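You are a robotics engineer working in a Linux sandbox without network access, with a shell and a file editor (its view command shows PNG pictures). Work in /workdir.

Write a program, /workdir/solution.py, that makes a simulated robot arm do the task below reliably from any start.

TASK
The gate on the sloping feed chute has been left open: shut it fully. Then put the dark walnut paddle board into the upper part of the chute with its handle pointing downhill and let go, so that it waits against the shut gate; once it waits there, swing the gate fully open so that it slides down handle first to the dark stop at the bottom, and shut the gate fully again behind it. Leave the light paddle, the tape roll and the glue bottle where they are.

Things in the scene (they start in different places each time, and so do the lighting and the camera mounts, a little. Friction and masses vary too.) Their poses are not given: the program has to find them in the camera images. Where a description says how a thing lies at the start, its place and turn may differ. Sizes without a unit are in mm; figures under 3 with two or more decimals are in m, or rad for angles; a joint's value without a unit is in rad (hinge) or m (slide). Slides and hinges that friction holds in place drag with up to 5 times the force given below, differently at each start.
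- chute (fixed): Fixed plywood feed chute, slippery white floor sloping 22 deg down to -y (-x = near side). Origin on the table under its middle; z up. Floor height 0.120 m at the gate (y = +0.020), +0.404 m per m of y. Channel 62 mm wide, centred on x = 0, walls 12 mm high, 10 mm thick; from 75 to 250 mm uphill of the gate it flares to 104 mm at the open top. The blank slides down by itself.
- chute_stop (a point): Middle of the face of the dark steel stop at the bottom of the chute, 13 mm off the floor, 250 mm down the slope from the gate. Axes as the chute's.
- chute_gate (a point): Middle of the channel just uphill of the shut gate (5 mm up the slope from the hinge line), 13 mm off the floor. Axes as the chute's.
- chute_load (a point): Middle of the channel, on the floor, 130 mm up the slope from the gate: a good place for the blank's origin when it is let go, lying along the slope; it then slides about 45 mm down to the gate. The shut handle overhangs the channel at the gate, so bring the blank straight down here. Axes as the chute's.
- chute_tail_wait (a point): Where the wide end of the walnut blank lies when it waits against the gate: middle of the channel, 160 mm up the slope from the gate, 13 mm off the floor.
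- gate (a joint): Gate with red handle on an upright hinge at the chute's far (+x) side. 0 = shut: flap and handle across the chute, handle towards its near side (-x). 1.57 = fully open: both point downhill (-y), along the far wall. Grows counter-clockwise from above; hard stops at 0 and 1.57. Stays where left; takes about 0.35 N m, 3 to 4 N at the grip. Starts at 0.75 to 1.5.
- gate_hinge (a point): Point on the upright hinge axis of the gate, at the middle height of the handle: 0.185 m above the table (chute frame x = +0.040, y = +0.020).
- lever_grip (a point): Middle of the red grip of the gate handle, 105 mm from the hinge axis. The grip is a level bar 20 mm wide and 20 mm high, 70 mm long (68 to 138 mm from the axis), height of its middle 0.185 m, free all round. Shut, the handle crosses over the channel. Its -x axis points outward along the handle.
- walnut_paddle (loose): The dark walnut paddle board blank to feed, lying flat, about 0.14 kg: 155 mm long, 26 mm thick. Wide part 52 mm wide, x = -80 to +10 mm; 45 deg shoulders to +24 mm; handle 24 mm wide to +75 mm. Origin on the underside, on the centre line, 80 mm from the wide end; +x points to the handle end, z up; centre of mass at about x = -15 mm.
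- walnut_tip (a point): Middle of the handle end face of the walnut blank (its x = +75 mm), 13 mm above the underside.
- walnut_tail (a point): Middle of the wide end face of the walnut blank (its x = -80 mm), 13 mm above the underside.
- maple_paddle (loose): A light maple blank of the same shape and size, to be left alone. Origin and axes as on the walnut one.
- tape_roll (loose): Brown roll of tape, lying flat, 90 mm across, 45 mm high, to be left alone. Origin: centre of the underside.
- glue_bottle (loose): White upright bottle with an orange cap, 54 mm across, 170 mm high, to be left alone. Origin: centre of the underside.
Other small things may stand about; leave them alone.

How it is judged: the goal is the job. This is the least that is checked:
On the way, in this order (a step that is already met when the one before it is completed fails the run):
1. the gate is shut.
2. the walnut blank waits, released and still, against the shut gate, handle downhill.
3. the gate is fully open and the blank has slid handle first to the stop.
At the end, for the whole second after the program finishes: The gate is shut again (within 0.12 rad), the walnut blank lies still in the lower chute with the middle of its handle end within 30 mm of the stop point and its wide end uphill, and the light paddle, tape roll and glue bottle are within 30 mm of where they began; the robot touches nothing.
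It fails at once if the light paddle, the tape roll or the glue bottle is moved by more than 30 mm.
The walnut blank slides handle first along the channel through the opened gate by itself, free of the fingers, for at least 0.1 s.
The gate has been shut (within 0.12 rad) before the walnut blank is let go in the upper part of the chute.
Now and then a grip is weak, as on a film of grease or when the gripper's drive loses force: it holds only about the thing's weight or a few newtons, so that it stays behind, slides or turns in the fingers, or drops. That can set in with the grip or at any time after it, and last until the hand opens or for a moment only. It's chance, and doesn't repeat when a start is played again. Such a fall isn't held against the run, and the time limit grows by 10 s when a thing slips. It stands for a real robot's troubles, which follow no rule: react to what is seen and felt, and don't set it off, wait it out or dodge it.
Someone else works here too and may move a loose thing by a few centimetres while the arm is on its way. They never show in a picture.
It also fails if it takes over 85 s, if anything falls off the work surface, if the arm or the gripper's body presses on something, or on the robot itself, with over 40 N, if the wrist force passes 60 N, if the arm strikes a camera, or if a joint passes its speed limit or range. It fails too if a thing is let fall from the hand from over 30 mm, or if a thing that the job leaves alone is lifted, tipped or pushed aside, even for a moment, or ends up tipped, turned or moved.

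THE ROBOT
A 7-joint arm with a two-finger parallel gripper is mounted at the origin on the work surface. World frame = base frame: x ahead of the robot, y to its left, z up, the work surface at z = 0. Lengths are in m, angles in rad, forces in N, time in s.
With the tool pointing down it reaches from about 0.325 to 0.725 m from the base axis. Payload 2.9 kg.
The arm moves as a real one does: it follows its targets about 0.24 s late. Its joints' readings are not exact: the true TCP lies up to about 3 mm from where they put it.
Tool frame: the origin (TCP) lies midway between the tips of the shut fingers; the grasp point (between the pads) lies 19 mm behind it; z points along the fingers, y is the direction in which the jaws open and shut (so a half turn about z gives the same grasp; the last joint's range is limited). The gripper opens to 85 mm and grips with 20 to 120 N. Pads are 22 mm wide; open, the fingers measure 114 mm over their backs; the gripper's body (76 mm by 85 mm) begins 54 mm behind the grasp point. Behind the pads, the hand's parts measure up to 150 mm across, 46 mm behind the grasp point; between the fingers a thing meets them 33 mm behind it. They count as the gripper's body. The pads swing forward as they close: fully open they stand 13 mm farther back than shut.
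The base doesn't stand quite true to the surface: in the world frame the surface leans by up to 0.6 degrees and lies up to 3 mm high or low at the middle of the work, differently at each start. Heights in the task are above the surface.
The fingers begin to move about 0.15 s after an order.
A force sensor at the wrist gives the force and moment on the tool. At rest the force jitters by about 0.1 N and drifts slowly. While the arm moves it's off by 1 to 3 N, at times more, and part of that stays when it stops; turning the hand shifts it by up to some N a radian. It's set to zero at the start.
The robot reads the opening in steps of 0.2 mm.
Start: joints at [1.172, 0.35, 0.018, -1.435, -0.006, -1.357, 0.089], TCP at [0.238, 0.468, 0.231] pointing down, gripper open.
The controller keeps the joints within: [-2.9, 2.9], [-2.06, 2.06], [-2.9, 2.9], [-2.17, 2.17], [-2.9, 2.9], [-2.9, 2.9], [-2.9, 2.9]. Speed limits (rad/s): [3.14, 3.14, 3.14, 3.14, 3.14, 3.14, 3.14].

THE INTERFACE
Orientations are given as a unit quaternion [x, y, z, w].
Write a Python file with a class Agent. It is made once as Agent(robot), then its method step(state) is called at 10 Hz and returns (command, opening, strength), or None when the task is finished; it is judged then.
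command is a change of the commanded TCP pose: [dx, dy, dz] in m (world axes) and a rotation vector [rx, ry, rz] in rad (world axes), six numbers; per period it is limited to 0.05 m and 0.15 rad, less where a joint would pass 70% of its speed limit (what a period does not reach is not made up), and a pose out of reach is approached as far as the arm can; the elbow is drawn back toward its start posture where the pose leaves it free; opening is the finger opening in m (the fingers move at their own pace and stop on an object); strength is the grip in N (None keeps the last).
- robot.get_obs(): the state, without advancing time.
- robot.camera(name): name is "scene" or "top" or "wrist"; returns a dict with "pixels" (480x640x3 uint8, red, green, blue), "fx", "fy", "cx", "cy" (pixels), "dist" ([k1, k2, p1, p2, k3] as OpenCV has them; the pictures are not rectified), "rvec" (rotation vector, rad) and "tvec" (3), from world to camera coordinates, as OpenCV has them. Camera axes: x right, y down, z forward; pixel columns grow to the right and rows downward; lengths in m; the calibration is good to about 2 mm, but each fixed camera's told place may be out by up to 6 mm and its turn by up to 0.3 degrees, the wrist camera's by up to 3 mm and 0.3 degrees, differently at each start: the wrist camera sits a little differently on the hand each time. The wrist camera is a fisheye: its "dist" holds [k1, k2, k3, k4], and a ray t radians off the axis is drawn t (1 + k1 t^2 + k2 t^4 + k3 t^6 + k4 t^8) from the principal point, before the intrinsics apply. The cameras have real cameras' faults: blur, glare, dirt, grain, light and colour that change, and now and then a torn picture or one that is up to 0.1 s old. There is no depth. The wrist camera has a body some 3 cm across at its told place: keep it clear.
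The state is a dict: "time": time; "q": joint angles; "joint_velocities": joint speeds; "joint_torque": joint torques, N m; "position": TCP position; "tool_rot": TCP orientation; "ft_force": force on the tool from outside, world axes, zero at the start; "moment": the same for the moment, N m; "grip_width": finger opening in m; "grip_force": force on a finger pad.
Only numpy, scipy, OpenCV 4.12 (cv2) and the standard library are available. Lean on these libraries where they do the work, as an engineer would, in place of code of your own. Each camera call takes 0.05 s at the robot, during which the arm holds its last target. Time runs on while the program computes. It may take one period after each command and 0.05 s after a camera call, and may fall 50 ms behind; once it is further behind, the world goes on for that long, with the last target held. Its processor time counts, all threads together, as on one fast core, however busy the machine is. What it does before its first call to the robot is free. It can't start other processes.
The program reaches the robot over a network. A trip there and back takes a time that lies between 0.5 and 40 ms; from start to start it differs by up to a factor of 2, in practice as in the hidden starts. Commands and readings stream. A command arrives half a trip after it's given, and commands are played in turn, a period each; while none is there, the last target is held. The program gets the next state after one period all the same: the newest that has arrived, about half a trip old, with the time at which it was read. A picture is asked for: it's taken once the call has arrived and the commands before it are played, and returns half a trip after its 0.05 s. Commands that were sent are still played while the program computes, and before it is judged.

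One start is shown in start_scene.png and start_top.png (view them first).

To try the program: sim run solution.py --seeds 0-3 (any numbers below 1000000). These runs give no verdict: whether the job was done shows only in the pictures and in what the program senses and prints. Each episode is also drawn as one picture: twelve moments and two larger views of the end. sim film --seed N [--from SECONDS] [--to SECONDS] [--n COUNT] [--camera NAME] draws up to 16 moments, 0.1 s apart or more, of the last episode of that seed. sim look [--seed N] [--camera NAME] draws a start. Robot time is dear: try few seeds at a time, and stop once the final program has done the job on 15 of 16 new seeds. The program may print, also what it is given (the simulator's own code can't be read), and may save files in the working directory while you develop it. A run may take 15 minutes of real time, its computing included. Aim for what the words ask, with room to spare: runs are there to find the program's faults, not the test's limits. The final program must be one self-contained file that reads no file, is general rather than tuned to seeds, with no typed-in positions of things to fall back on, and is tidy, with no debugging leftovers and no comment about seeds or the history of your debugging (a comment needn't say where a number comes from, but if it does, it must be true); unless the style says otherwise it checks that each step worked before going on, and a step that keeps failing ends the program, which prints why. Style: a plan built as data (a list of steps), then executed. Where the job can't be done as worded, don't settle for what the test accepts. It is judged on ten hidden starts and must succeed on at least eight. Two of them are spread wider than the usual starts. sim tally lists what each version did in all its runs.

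View /workdir/start_scene.png

View /workdir/start_top.png

```bash
cd /workdir; ls -la; sim --help; sim run --help; sim film --help; sim look --help; nproc; python3 -V
```

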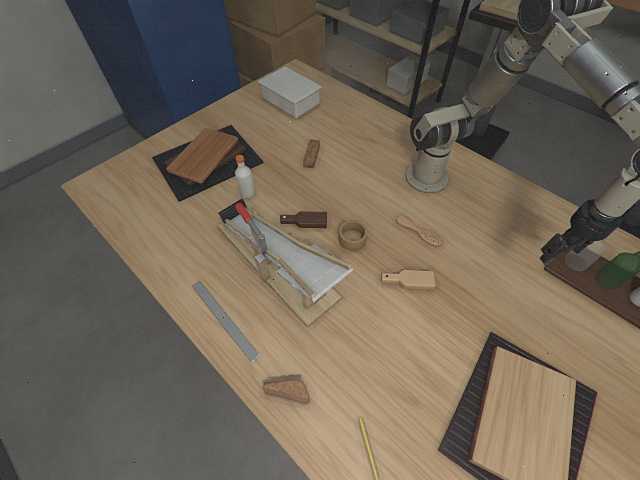

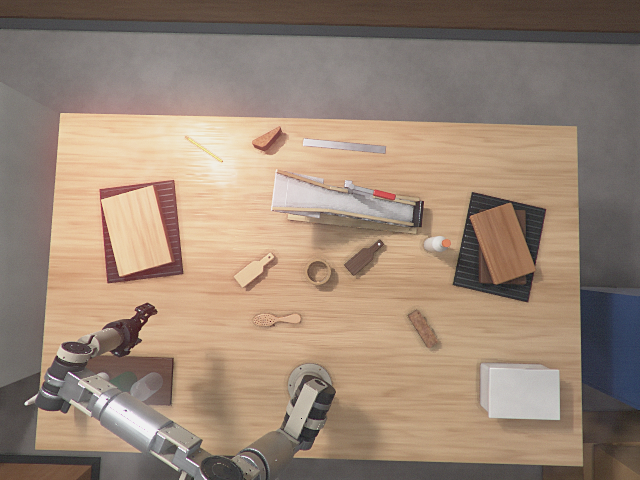

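```text
total 964
drwxr-xr-x  3 agent agent   4096 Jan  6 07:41 .
drwxr-xr-x 23 root  root    4096 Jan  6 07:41 ..
drwxr-xr-x  2 agent agent   4096 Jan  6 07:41 pics
-rw-r--r--  1 agent agent 500730 Jan  1  1970 start_scene.png
-rw-r--r--  1 agent agent 468424 Jan  1  1970 start_top.png
usage: sim [-h] {run,look,film,tally} ...

positional arguments:
  {run,look,film,tally}

options:
  -h, --help            show this help message and exit
usage: sim run [-h] [--seeds SEEDS] [--film] program

positional arguments:
  program

options:
  -h, --help     show this help message and exit
  --seeds SEEDS
  --film
usage: sim film [-h] [--seed SEED] [--from START] [--to STOP] [--n N]
                [--camera CAMERA]

options:
  -h, --help       show this help message and exit
  --seed SEED
  --from START
  --to STOP
  --n N
  --camera CAMERA
usage: sim look [-h] [--seed SEED] [--camera CAMERA]

options:
  -h, --help       show this help message and exit
  --seed SEED
  --camera CAMERA
4
Python 3.13.15
```

```bash
cd /workdir; for s in 0 1 2; do sim look --seed $s --camera top; done; sim look --seed 0 --camera wrist; ls pics; sim tally; python3 -c "import cv2,scipy,numpy;print(cv2.__version__,scipy.__version__,numpy.__version__)"; python3 -c "import matplotlib"
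```

```text
picture: /workdir/pics/look_1.png
picture: /workdir/pics/look_2.png
picture: /workdir/pics/look_3.png
picture: /workdir/pics/look_4.png
look_1.png
look_2.png
look_3.png
look_4.png
no runs yet
4.12.0 1.16.1 2.3.5
Traceback (most recent call last):
  File "<string>", line 1, in <module>
    import matplotlib
ModuleNotFoundError: No module named 'matplotlib'
```

View /workdir/pics/look_1.png

View /workdir/pics/look_2.png

View /workdir/pics/look_3.png

View /workdir/pics/look_4.png

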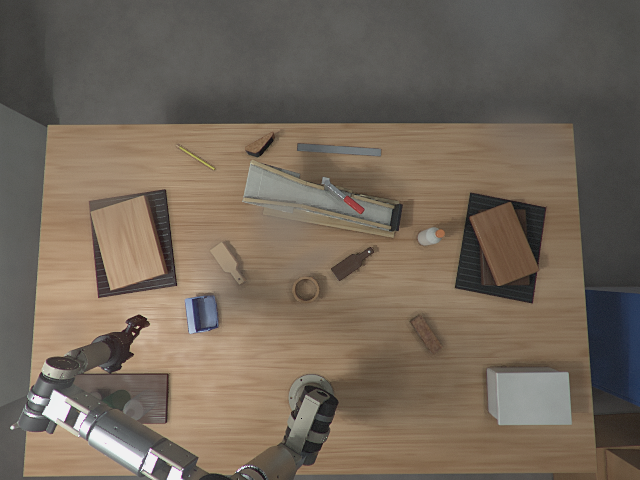

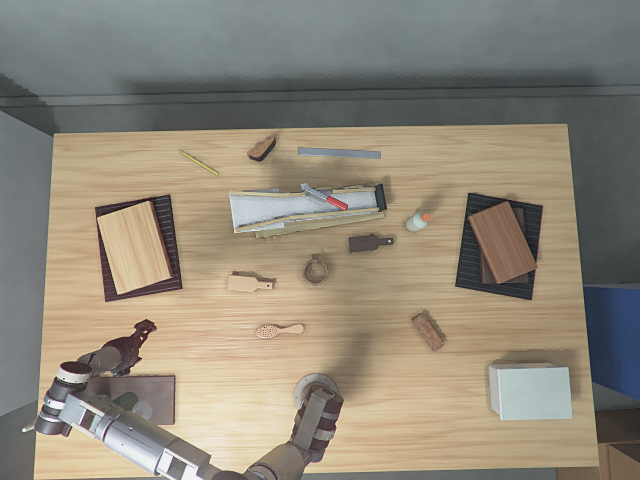

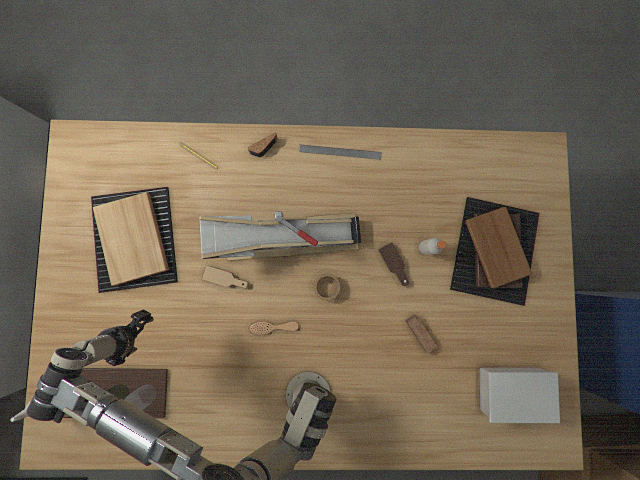

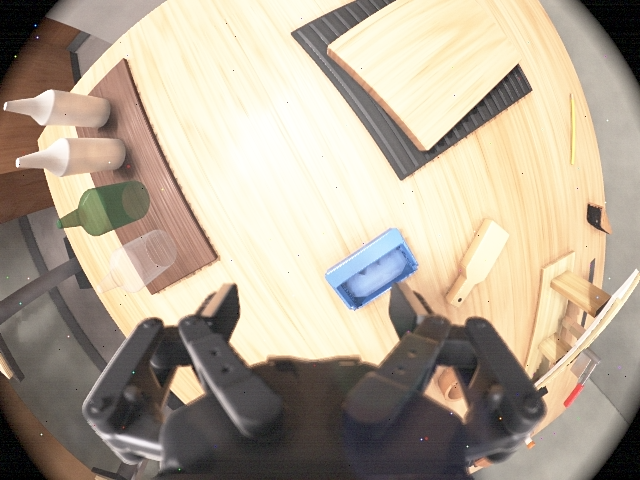

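```bash
cd /workdir; mkdir -p dev data; cat > dev/probe.py <<'E'
import numpy as np, pickle, time, os
from scipy.spatial.transform import Rotation as R
class Agent:
    def __init__(s, robot):
        s.r=robot; s.g=s.run(); s.log=[]; s.shots=[]
    def step(s, st):
        s.st=st; s.log.append(st)
        try: return next(s.g)
        except StopIteration:
            n=len(os.listdir('/workdir/data'))
            pickle.dump((s.shots,s.log),open('/workdir/data/probe%d.pkl'%n,'wb')); return None
    def shot(s,name):
        c=s.r.camera(name); s.shots.append((name,c,s.r.get_obs()))
    def move(s,p,rot,T):
        n=int(T*10); p0,r0=s.p,s.R
        dr=(rot*r0.inv()).as_rotvec(); dp=np.array(p)-p0
        last=0
        for i in range(1,n+1):
            u=i/n; u=u*u*(3-2*u)
            yield (np.r_[dp,dr]*(u-last),0.085,40); last=u
        s.p=np.array(p); s.R=rot
        for i in range(8): yield (np.zeros(6),0.085,40)
        print(s.st['time'],s.st['position'],s.st['q'],(R.from_quat(s.st['tool_rot'])*rot.inv()).as_rotvec(),s.st['ft_force'])
    def run(s):
        print(s.st)
        for n in ('top','scene','wrist','top','scene'): s.shot(n)
        for n,c,o in s.shots[:3]: print(n,{k:v for k,v in c.items() if k!='pixels'})
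        s.p=np.array(s.st['position']); s.R=R.from_quat(s.st['tool_rot']); R0=s.R
        print(R0.as_matrix())
        yield from s.move([0.3,0.4,0.36],R0,1.0)
        for p,a in (([0.48,0.05,0.36],-1.08),([0.48,-0.1,0.33],-1.08),([0.42,-0.15,0.25],-1.08)):
            yield from s.move(p,R.from_rotvec([0,0,a])*R0,2.0)
            s.shot('wrist'); s.shot('scene'); s.shot('top')
E
sim run dev/probe.py --seeds 0
```

```text
seed 0: ran (12.28 s)
  peaks (forces smoothed over 0.04 s; joint_speed as a share of its limit): {'wrist_N': 1.21, 'joint_speed': 0.15}
  printed:
    {'time': 0.0, 'q': array([ 1.16954395,  0.34979852,  0.02231432, -1.43475402, -0.0061516 ,
           -1.35566712,  0.09061436]), 'joint_velocities': array([-0.00369523, -0.00241417, -0.0028318 ,  0.00080282,  0.00126315,
            0.00548606,  0.00014961]), 'joint_torque': array([-5.34834102e-02, -3.54188548e+01, -1.19483236e+00,  1.72270028e+01,
           -2.08562714e+00, -8.55365381e-02,  1.02014038e-02]), 'position': array([0.23711824, 0.46921431, 0.23100927]), 'tool_rot': array([ 8.52204643e-01,  5.23207460e-01,  9.56762904e-05, -1.09155589e-03]), 'ft_force': array([0., 0., 0.]), 'moment': array([-0.00140651, -0.00090978, -0.00211562]), 'grip_force': 0.0, 'grip_width': 0.08537399999999999}
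    top {'fx': 366.18, 'fy': 366.23, 'cx': 321.49, 'cy': 235.12, 'dist': array([-0.03299,  0.0374 ,  0.00034, -0.00014, -0.01302]), 'rvec': array([ 2.16467497, -2.18098762,  0.09650439]), 'tvec': array([-0.03189573,  0.54663486,  1.22544954])}
    scene {'fx': 366.73, 'fy': 366.79, 'cx': 320.78, 'cy': 231.74, 'dist': array([-3.283e-02,  3.659e-02, -2.300e-04,  3.000e-05, -1.260e-02]), 'rvec': array([ 1.08980947,  2.58823638, -0.75984057]), 'tvec': array([ 0.37589298, -0.23021675,  1.33938952])}
    wrist {'fx': 265.145, 'fy': 265.475, 'cx': 315.96, 'cy': 238.75, 'dist': array([-1.84e-02, -1.22e-03, -1.33e-03,  4.00e-05]), 'rvec': array([-2.79336916,  0.66740069,  0.0946628 ]), 'tvec': array([-0.00063127,  0.4704649 ,  0.52284121])}
    [[ 4.52507890e-01  8.91759861e-01 -9.79148811e-04]
     [ 8.91759444e-01 -4.52505526e-01  1.96057509e-03]
     [ 1.30529193e-03 -1.76034090e-03 -9.99997599e-01]]
    2.075 [0.29981153 0.39944672 0.36017455] [ 1.00959278e+00  2.70901444e-01  7.32791136e-03 -1.20407098e+00
     -1.28223382e-03 -1.66668482e+00 -8.61435429e-02] [-0.00164826 -0.0003683   0.00147849] [ 0.08125762  0.14982855 -0.37091195]
    4.875 [0.48218817 0.04995091 0.35971429] [ 0.34644777  0.27674003 -0.20916563 -1.2121032   0.05692751 -1.6587333
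      0.12803028] [-0.00189925  0.00164238  0.00077973] [ 1.03523548 -1.15908634 -0.21774662]
    7.8417 [ 0.48088736 -0.1009577   0.32882482] [-0.03322052  0.27153331 -0.11241215 -1.29124339  0.0298972  -1.58346033
     -0.16278417] [-0.00155583  0.00428194  0.00033222] [ 1.3862107  -0.78630233  0.07197142]
    10.8083 [ 0.42052655 -0.15118218  0.25028917] [-0.15905138  0.18038872 -0.10183084 -1.60788623  0.01861985 -1.35427902
     -0.28463725] [-0.00183735  0.00129144  0.0001992 ] [ 1.14669306 -0.96628566  0.13335438]
seed 0 drawn, picture: /workdir/pics/film_1_0.png
1 run
```

```bash
cd /workdir; cat > dev/dump.py <<'E'
import pickle,sys,cv2,numpy as np
from scipy.spatial.transform import Rotation as R
shots,log=pickle.load(open(sys.argv[1],'rb'))
for i,(n,c,o) in enumerate(shots):
    cv2.imwrite(f'/tmp/s{i}_{n}.png',cv2.resize(c['pixels'][...,::-1],None,fx=2,fy=2,interpolation=cv2.INTER_CUBIC))
    Rc=R.from_rotvec(c['rvec']); C=-Rc.inv().apply(c['tvec'])
    if n=='wrist':
        Rt=R.from_quat(o['tool_rot']); print(i,Rt.inv().apply(C-o['position']),(Rt.inv()*Rc.inv()).as_matrix().round(3))
    else: print(i,n,C)
E
python3 dev/dump.py data/probe0.pkl
```

View /workdir/pics/film_1_0.png

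View /tmp/s5_wrist.png

View /tmp/s11_wrist.png

```text
0 top [ 0.43158693 -0.03950004  1.27032518]
1 scene [0.93213712 0.36427812 0.99331838]
2 [ 0.06957791  0.00156334 -0.1436744 ] [[ 0.    -0.962 -0.274]
 [ 1.     0.     0.   ]
 [-0.    -0.274  0.962]]
3 top [ 0.43158693 -0.03950004  1.27032518]
4 scene [0.93213712 0.36427812 0.99331838]
5 [ 0.06973735  0.00137655 -0.14305389] [[ 0.    -0.961 -0.275]
 [ 1.     0.     0.001]
 [-0.    -0.275  0.961]]
6 scene [0.93213712 0.36427812 0.99331838]
7 top [ 0.43158693 -0.03950004  1.27032518]
8 [ 0.0697434   0.00156329 -0.14332242] [[ 0.    -0.962 -0.275]
 [ 1.     0.     0.   ]
 [-0.    -0.275  0.962]]
9 scene [0.93213712 0.36427812 0.99331838]
10 top [ 0.43158693 -0.03950004  1.27032518]
11 [ 0.06957319  0.00157576 -0.14370775] [[ 0.    -0.962 -0.274]
 [ 1.     0.     0.   ]
 [-0.    -0.274  0.962]]
12 scene [0.93213712 0.36427812 0.99331838]
13 top [ 0.43158693 -0.03950004  1.27032518]
```

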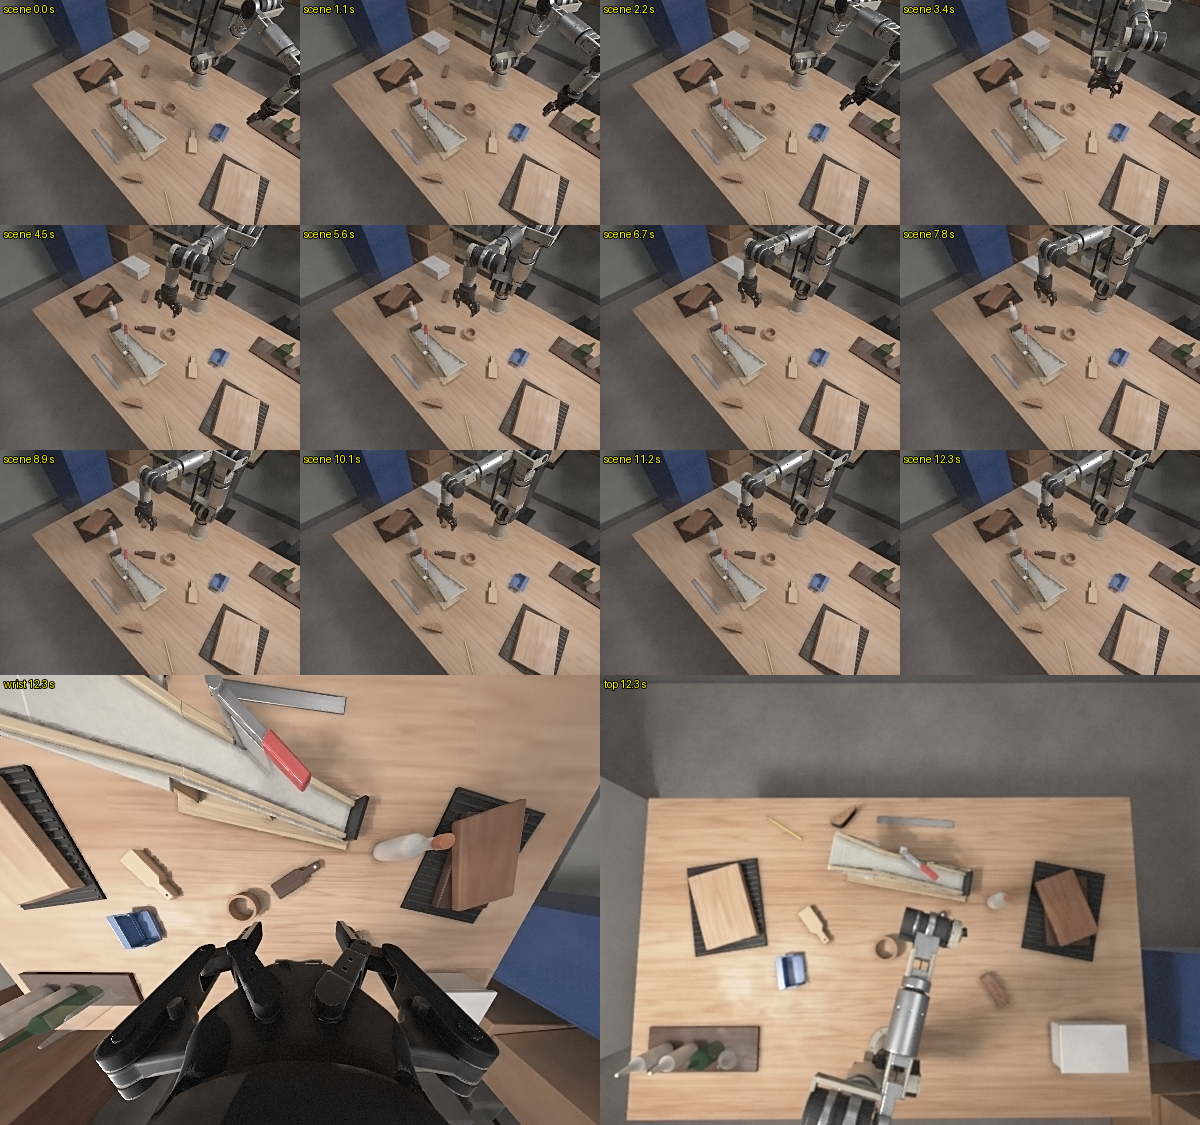

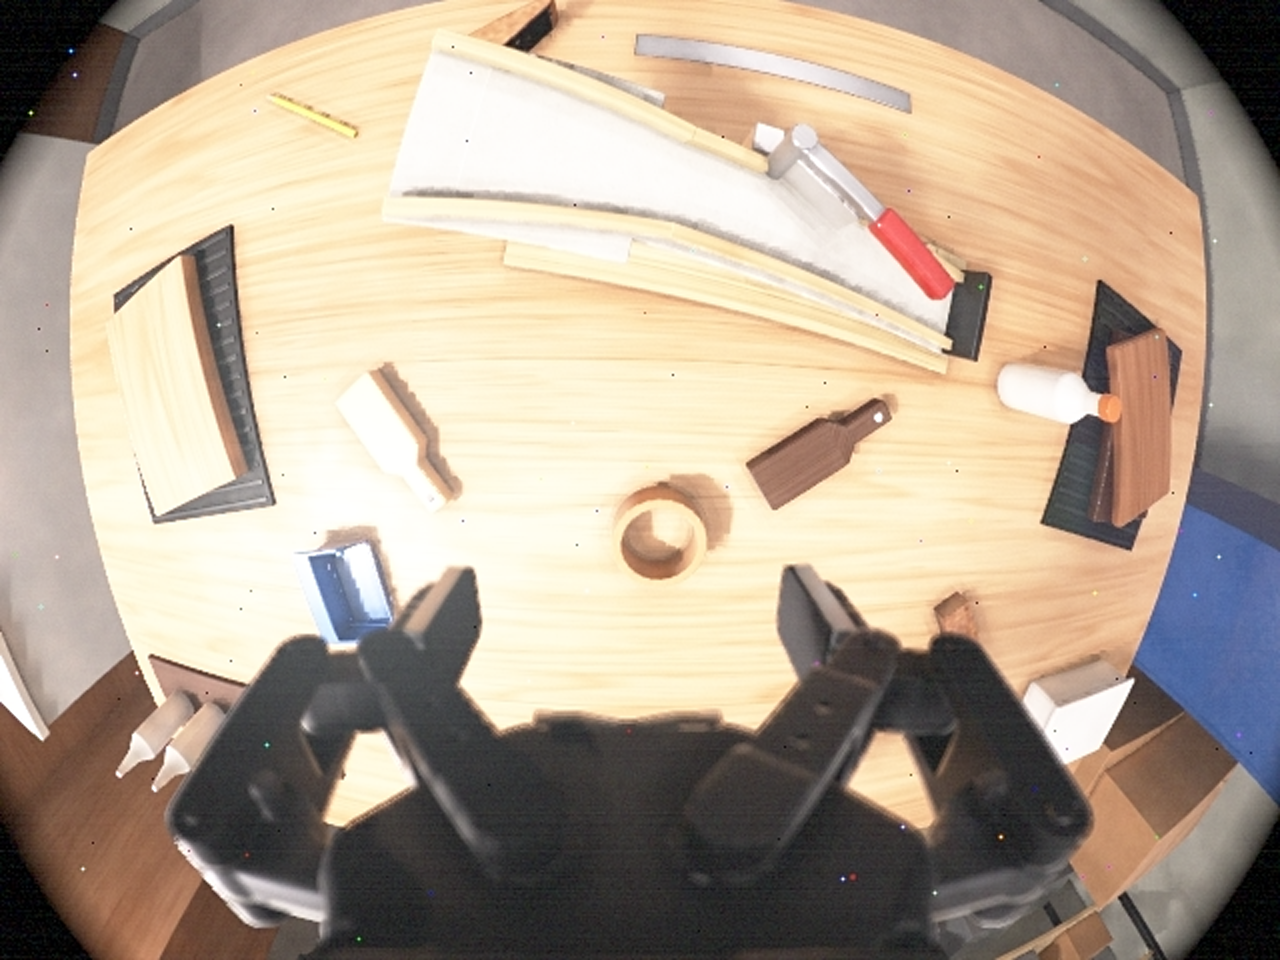

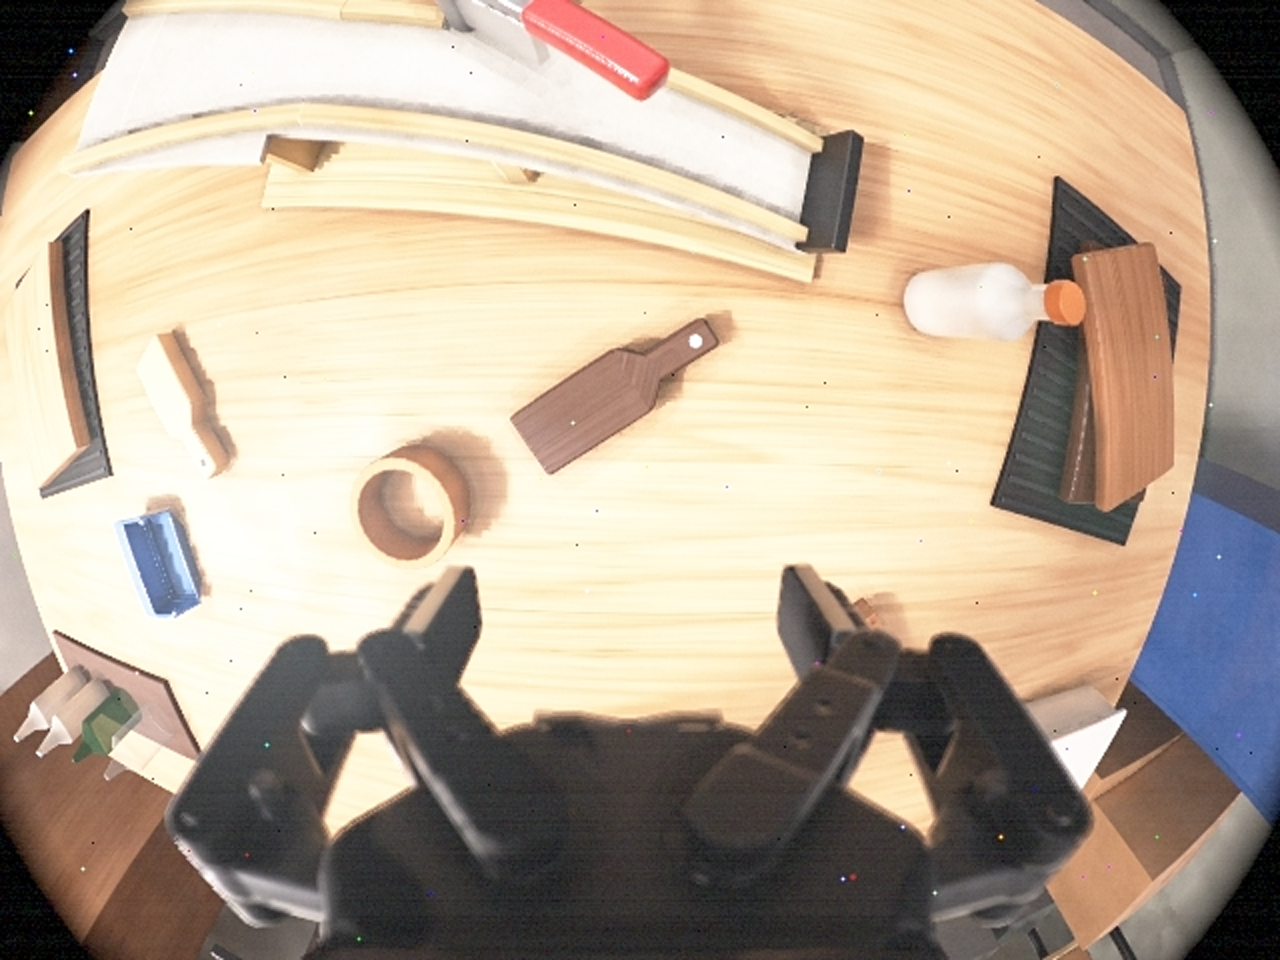

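```bash
cd /workdir; python3 -c "
import pickle,cv2,numpy as np
shots,log=pickle.load(open('data/probe0.pkl','rb'))
a=shots[0][1]['pixels'][140:320,200:460,::-1]; b=shots[1][1]['pixels'][140:340,170:430,::-1]
cv2.imwrite('/tmp/a.png',np.vstack([cv2.resize(x,None,fx=4,fy=4,interpolation=cv2.INTER_CUBIC) for x in (a,b)]))
"
```

View /tmp/a.png

View /tmp/s8_wrist.png

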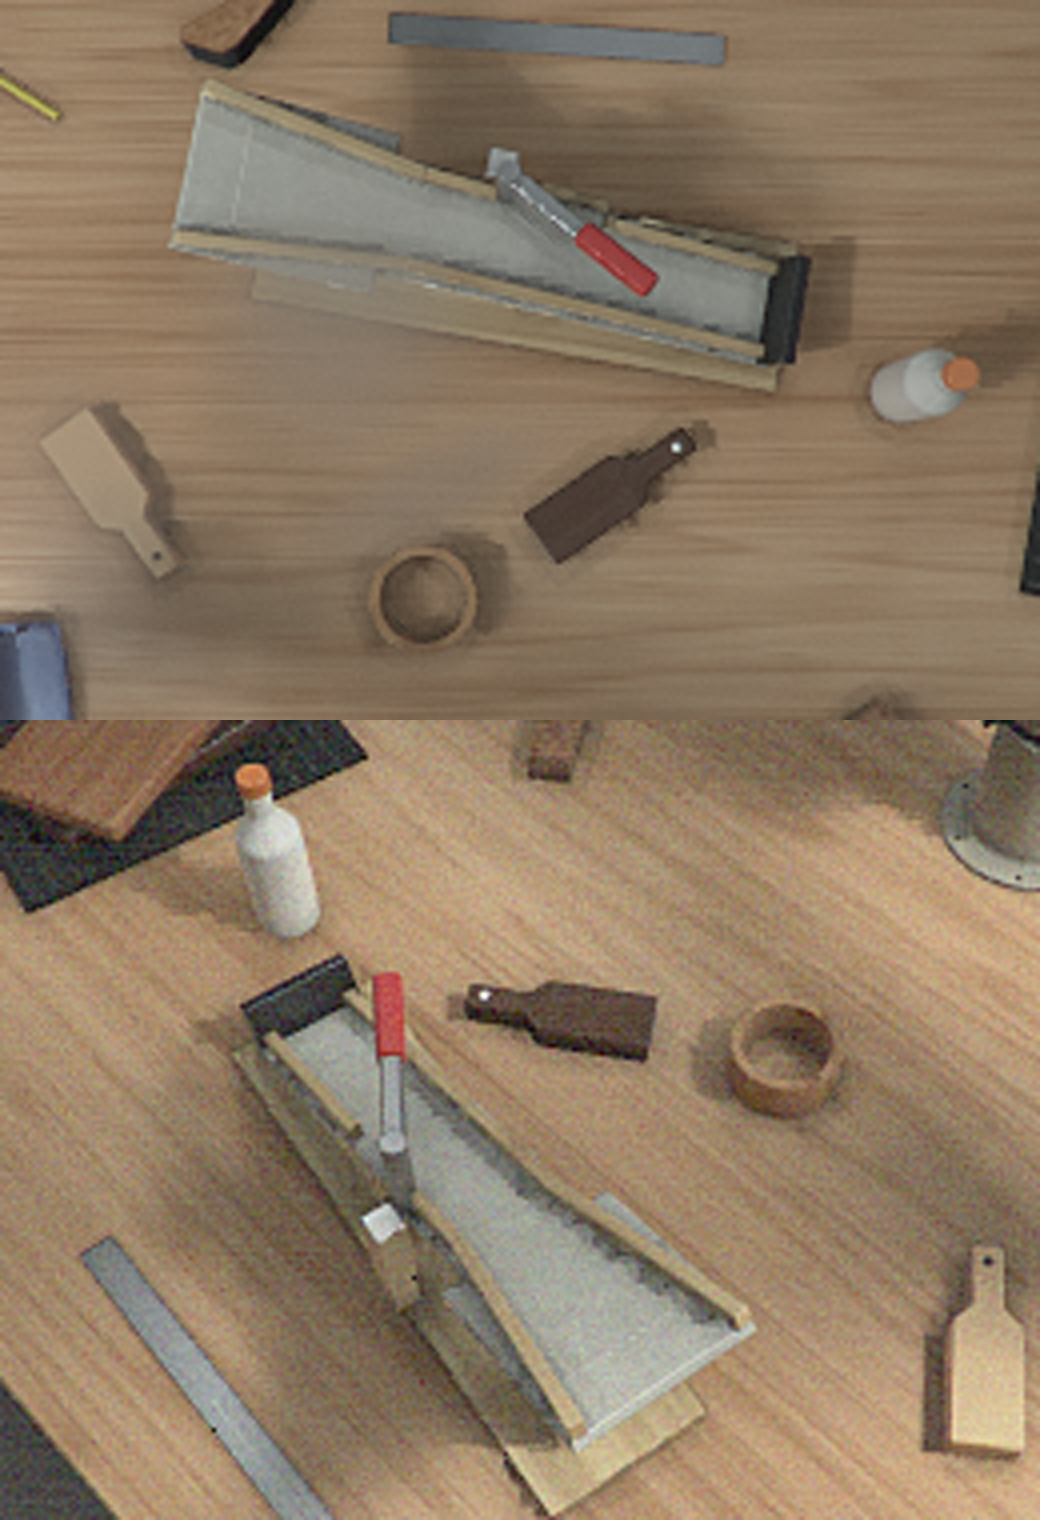

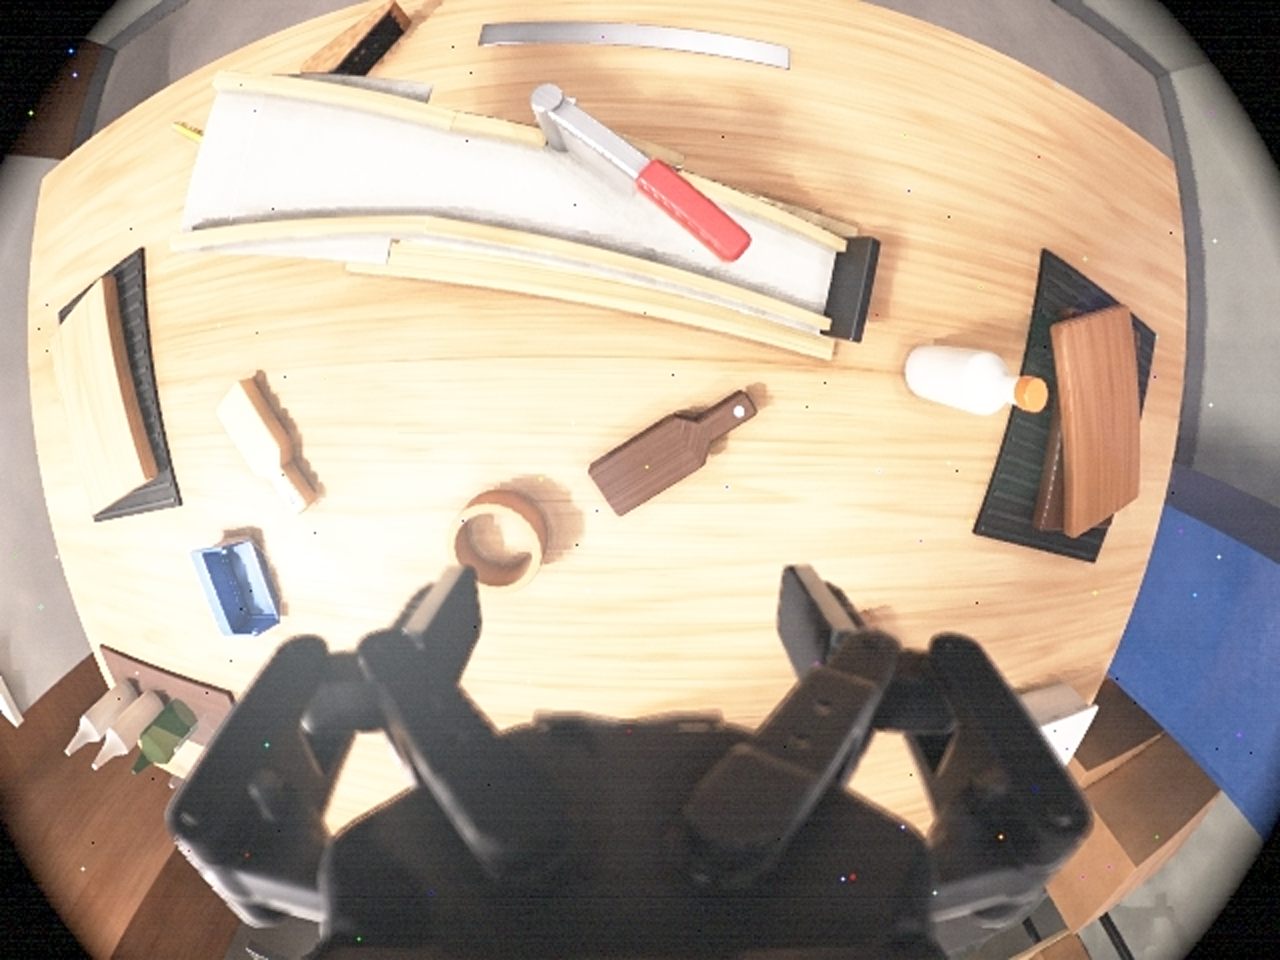

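```bash
cd /workdir; for s in $(seq 3 26); do sim look --seed $s --camera top >/dev/null; done; python3 -c "
import cv2,numpy as np
ims=[cv2.imread(f'pics/look_{i}.png')[130:370,160:480] for i in range(5,29)]
cv2.imwrite('/tmp/a.png',np.vstack([np.hstack(ims[i:i+4]) for i in range(0,24,4)]))
"
```

View /tmp/a.png

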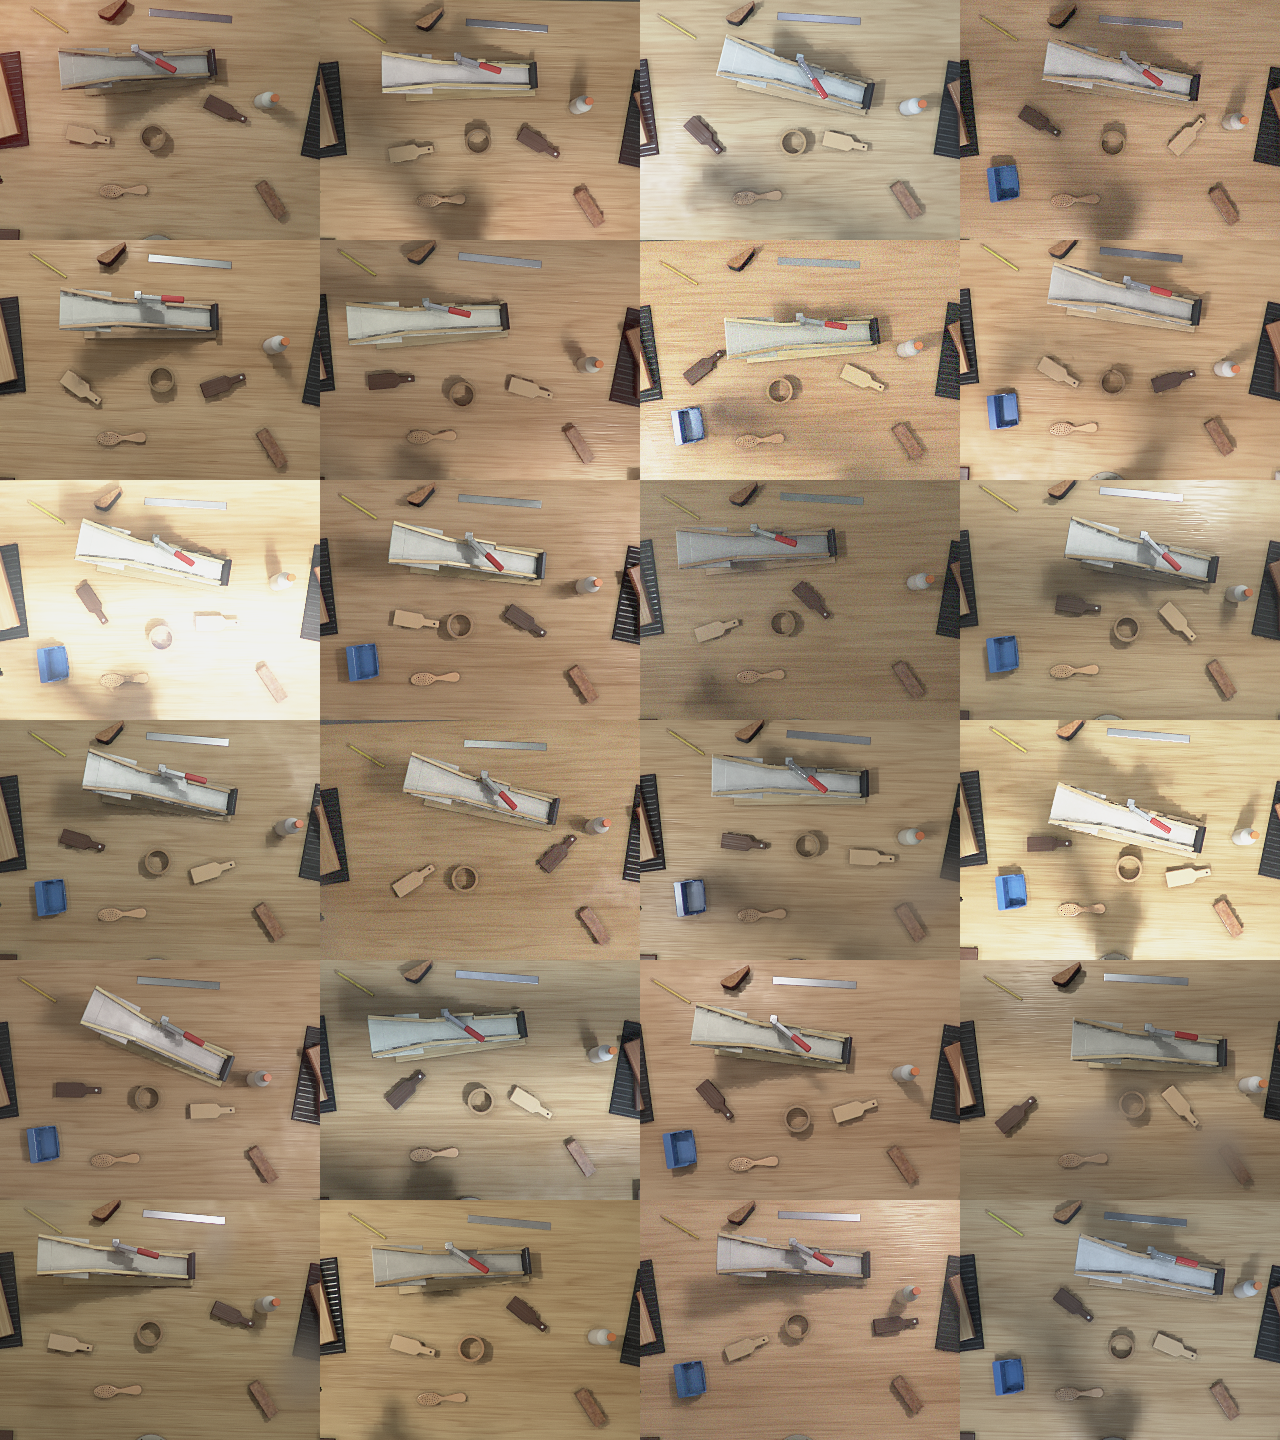

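```bash
cd /workdir; python3 - <<'E'
s=open('dev/probe.py').read()
i=s.index("    def run(s):")
s=s[:i]+'''    def run(s):
        for n in ('top','scene'): s.shot(n)
        s.p=np.array(s.st['position']); s.R=R.from_quat(s.st['tool_rot'])
        D=lambda a:R.from_rotvec([0,0,a])*R.from_rotvec([np.pi,0,0])
        yield from s.move([0.52,0.0,0.32],D(0),2.0)
        s.shot('wrist')
        yield from s.move([0.50,-0.08,0.28],D(1.0),1.0)
        s.shot('wrist')
'''
s=s.replace("range(8)","range(5)")
open('dev/probe.py','w').write(s)
E
for s in 11 13 5 9 19 22 16 25; do sim run dev/probe.py --seeds $s | grep -v '^ *$' | head -8; done; ls data
```

```text
seed 11: ran (5.55 s)
  peaks (forces smoothed over 0.04 s; joint_speed as a share of its limit): {'wrist_N': 1.53, 'joint_speed': 0.5}
  printed:
    2.6167 [ 0.5202862  -0.00076597  0.32026451] [ 0.26692449  0.37907769 -0.27300035 -1.1901121   0.09558518 -1.58650657
      0.01172406] [-0.00438551  0.0013235   0.00212282] [-0.53709955  0.09574206  0.21918521]
    4.1833 [ 0.50165099 -0.08070492  0.28070221] [-0.01633943  0.30427073 -0.07259647 -1.37177481  0.01801055 -1.46174422
     -1.08783057] [-0.00420634 -0.00422788  0.00037379] [-0.27608725 -0.03253602 -0.02166104]
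seed 11 drawn, picture: /workdir/pics/film_2_11.png
seed 13: ran (5.53 s)
  peaks (forces smoothed over 0.04 s; joint_speed as a share of its limit): {'wrist_N': 1.11, 'joint_speed': 0.5}
  printed:
    2.6083 [ 0.52260438 -0.00223938  0.32255538] [ 0.25895017  0.38140172 -0.27197285 -1.18011605  0.10117328 -1.58978936
      0.01489616] [ 0.00102406 -0.00292662 -0.006981  ] [0.49096652 0.75645578 0.18370143]
    4.1667 [ 0.50405785 -0.08203536  0.28300804] [-0.02698578  0.31124721 -0.06734831 -1.3552926   0.02332071 -1.47378994
     -1.08493278] [ 0.00242099 -0.00216802 -0.00836571] [ 0.15452327  0.3370745  -0.20607837]
seed 13 drawn, picture: /workdir/pics/film_3_13.png
seed 5: ran (5.53 s)
  peaks (forces smoothed over 0.04 s; joint_speed as a share of its limit): {'wrist_N': 1.48, 'joint_speed': 0.5}
  printed:
    2.6167 [0.52116764 0.00210624 0.32511532] [ 0.27037426  0.37267599 -0.27342327 -1.1853987   0.09952972 -1.58631383
      0.0177429 ] [ 0.00118962 -0.00972083 -0.00031495] [ 0.77142481 -0.28549617  0.78185405]
    4.175 [ 0.5025487  -0.07851423  0.28565323] [-0.02158429  0.30437054 -0.07030025 -1.35688257  0.0299095  -1.47619113
     -1.08807307] [ 0.00826486 -0.00563448 -0.0032667 ] [ 0.21777759 -0.35949618  0.76937588]
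seed 5 drawn, picture: /workdir/pics/film_4_5.png
seed 9: ran (5.52 s)
  peaks (forces smoothed over 0.04 s; joint_speed as a share of its limit): {'wrist_N': 1.51, 'joint_speed': 0.5}
  printed:
    2.6083 [5.23758782e-01 3.22655019e-04 3.24989661e-01] [ 0.26301162  0.3786204  -0.27035937 -1.17729967  0.09999669 -1.58841093
      0.02093601] [ 0.00124308 -0.00964541 -0.00720831] [-0.41883323 -0.5281638   0.26910082]
    4.1583 [ 0.50517385 -0.07965403  0.28555359] [-0.02734618  0.31030386 -0.06590201 -1.34893994  0.02949252 -1.47817536
     -1.08393808] [ 0.00880786 -0.00561769 -0.00875459] [ 0.26501769 -0.14025278  0.48882085]
seed 9 drawn, picture: /workdir/pics/film_5_9.png
seed 19: ran (5.53 s)
  peaks (forces smoothed over 0.04 s; joint_speed as a share of its limit): {'wrist_N': 1.42, 'joint_speed': 0.5}
  printed:
    2.6083 [ 5.18788230e-01 -2.69882782e-04  3.22533213e-01] [ 0.26765844  0.372438   -0.27507755 -1.1926718   0.09991599 -1.58634795
      0.01124043] [ 0.00093135 -0.00283935  0.00121947] [ 0.21057781 -0.26524807 -0.35662484]
    4.1667 [ 0.50018221 -0.08011116  0.28302818] [-0.0186611   0.30240625 -0.0733834  -1.36734956  0.0243545  -1.47064475
     -1.09083479] [ 0.00221029 -0.00219054 -0.00025554] [ 0.01129977  0.23731241 -0.02885149]
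seed 19 drawn, picture: /workdir/pics/film_6_19.png
seed 22: ran (5.53 s)
  peaks (forces smoothed over 0.04 s; joint_speed as a share of its limit): {'wrist_N': 1.58, 'joint_speed': 0.5}
  printed:
    2.6167 [ 0.52093026 -0.00098083  0.32252638] [ 0.26395145  0.37663761 -0.2735752  -1.18684729  0.10046633 -1.58679182
      0.01391761] [ 0.00096167 -0.00398774 -0.0031778 ] [-0.42138597  0.44841562  0.03450917]
    4.175 [ 0.50230267 -0.08095316  0.28302454] [-0.02328682  0.30686148 -0.07025595 -1.36112643  0.02484156 -1.47187126
     -1.08765546] [ 0.00328355 -0.00277213 -0.00498744] [-0.13461971 -0.00381008  0.25235688]
seed 22 drawn, picture: /workdir/pics/film_7_22.png
seed 16: ran (5.53 s)
  peaks (forces smoothed over 0.04 s; joint_speed as a share of its limit): {'wrist_N': 1.59, 'joint_speed': 0.5}
  printed:
    2.6083 [ 5.19566010e-01 -3.38766931e-04  3.20004446e-01] [ 0.26570426  0.3770414  -0.27352476 -1.19290536  0.1002805  -1.58528971
      0.01229262] [ 0.00064242  0.00093005 -0.00036137] [-0.95894737  0.41076451 -0.20471799]
    4.175 [ 0.50088812 -0.08027377  0.2804604 ] [-0.01792059  0.30554888 -0.07183081 -1.37029084  0.02053195 -1.46620204
     -1.08641975] [-0.00119367 -0.00021168 -0.00212745] [-0.07065463 -0.23714928 -0.16899945]
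seed 16 drawn, picture: /workdir/pics/film_8_16.png
seed 25: ran (5.53 s)
  peaks (forces smoothed over 0.04 s; joint_speed as a share of its limit): {'wrist_N': 1.25, 'joint_speed': 0.5}
  printed:
    2.6083 [ 0.5242977  -0.00239894  0.32279251] [ 0.26016597  0.38420343 -0.27106163 -1.17628055  0.09654212 -1.58920488
      0.01621079] [-0.00395224 -0.00459287 -0.00594521] [-0.06412441 -0.01298541  0.1142712 ]
    4.1667 [ 0.50562889 -0.08237683  0.28326092] [-0.02720552  0.3113414  -0.06701518 -1.35459662  0.02253212 -1.46957443
     -1.08542206] [ 0.00130645 -0.00689867 -0.0076927 ] [ 0.02015088 -0.12270618  0.42700047]
seed 25 drawn, picture: /workdir/pics/film_9_25.png
probe0.pkl
probe1.pkl
probe2.pkl
probe3.pkl
probe4.pkl
probe5.pkl
probe6.pkl
probe7.pkl
probe8.pkl
```

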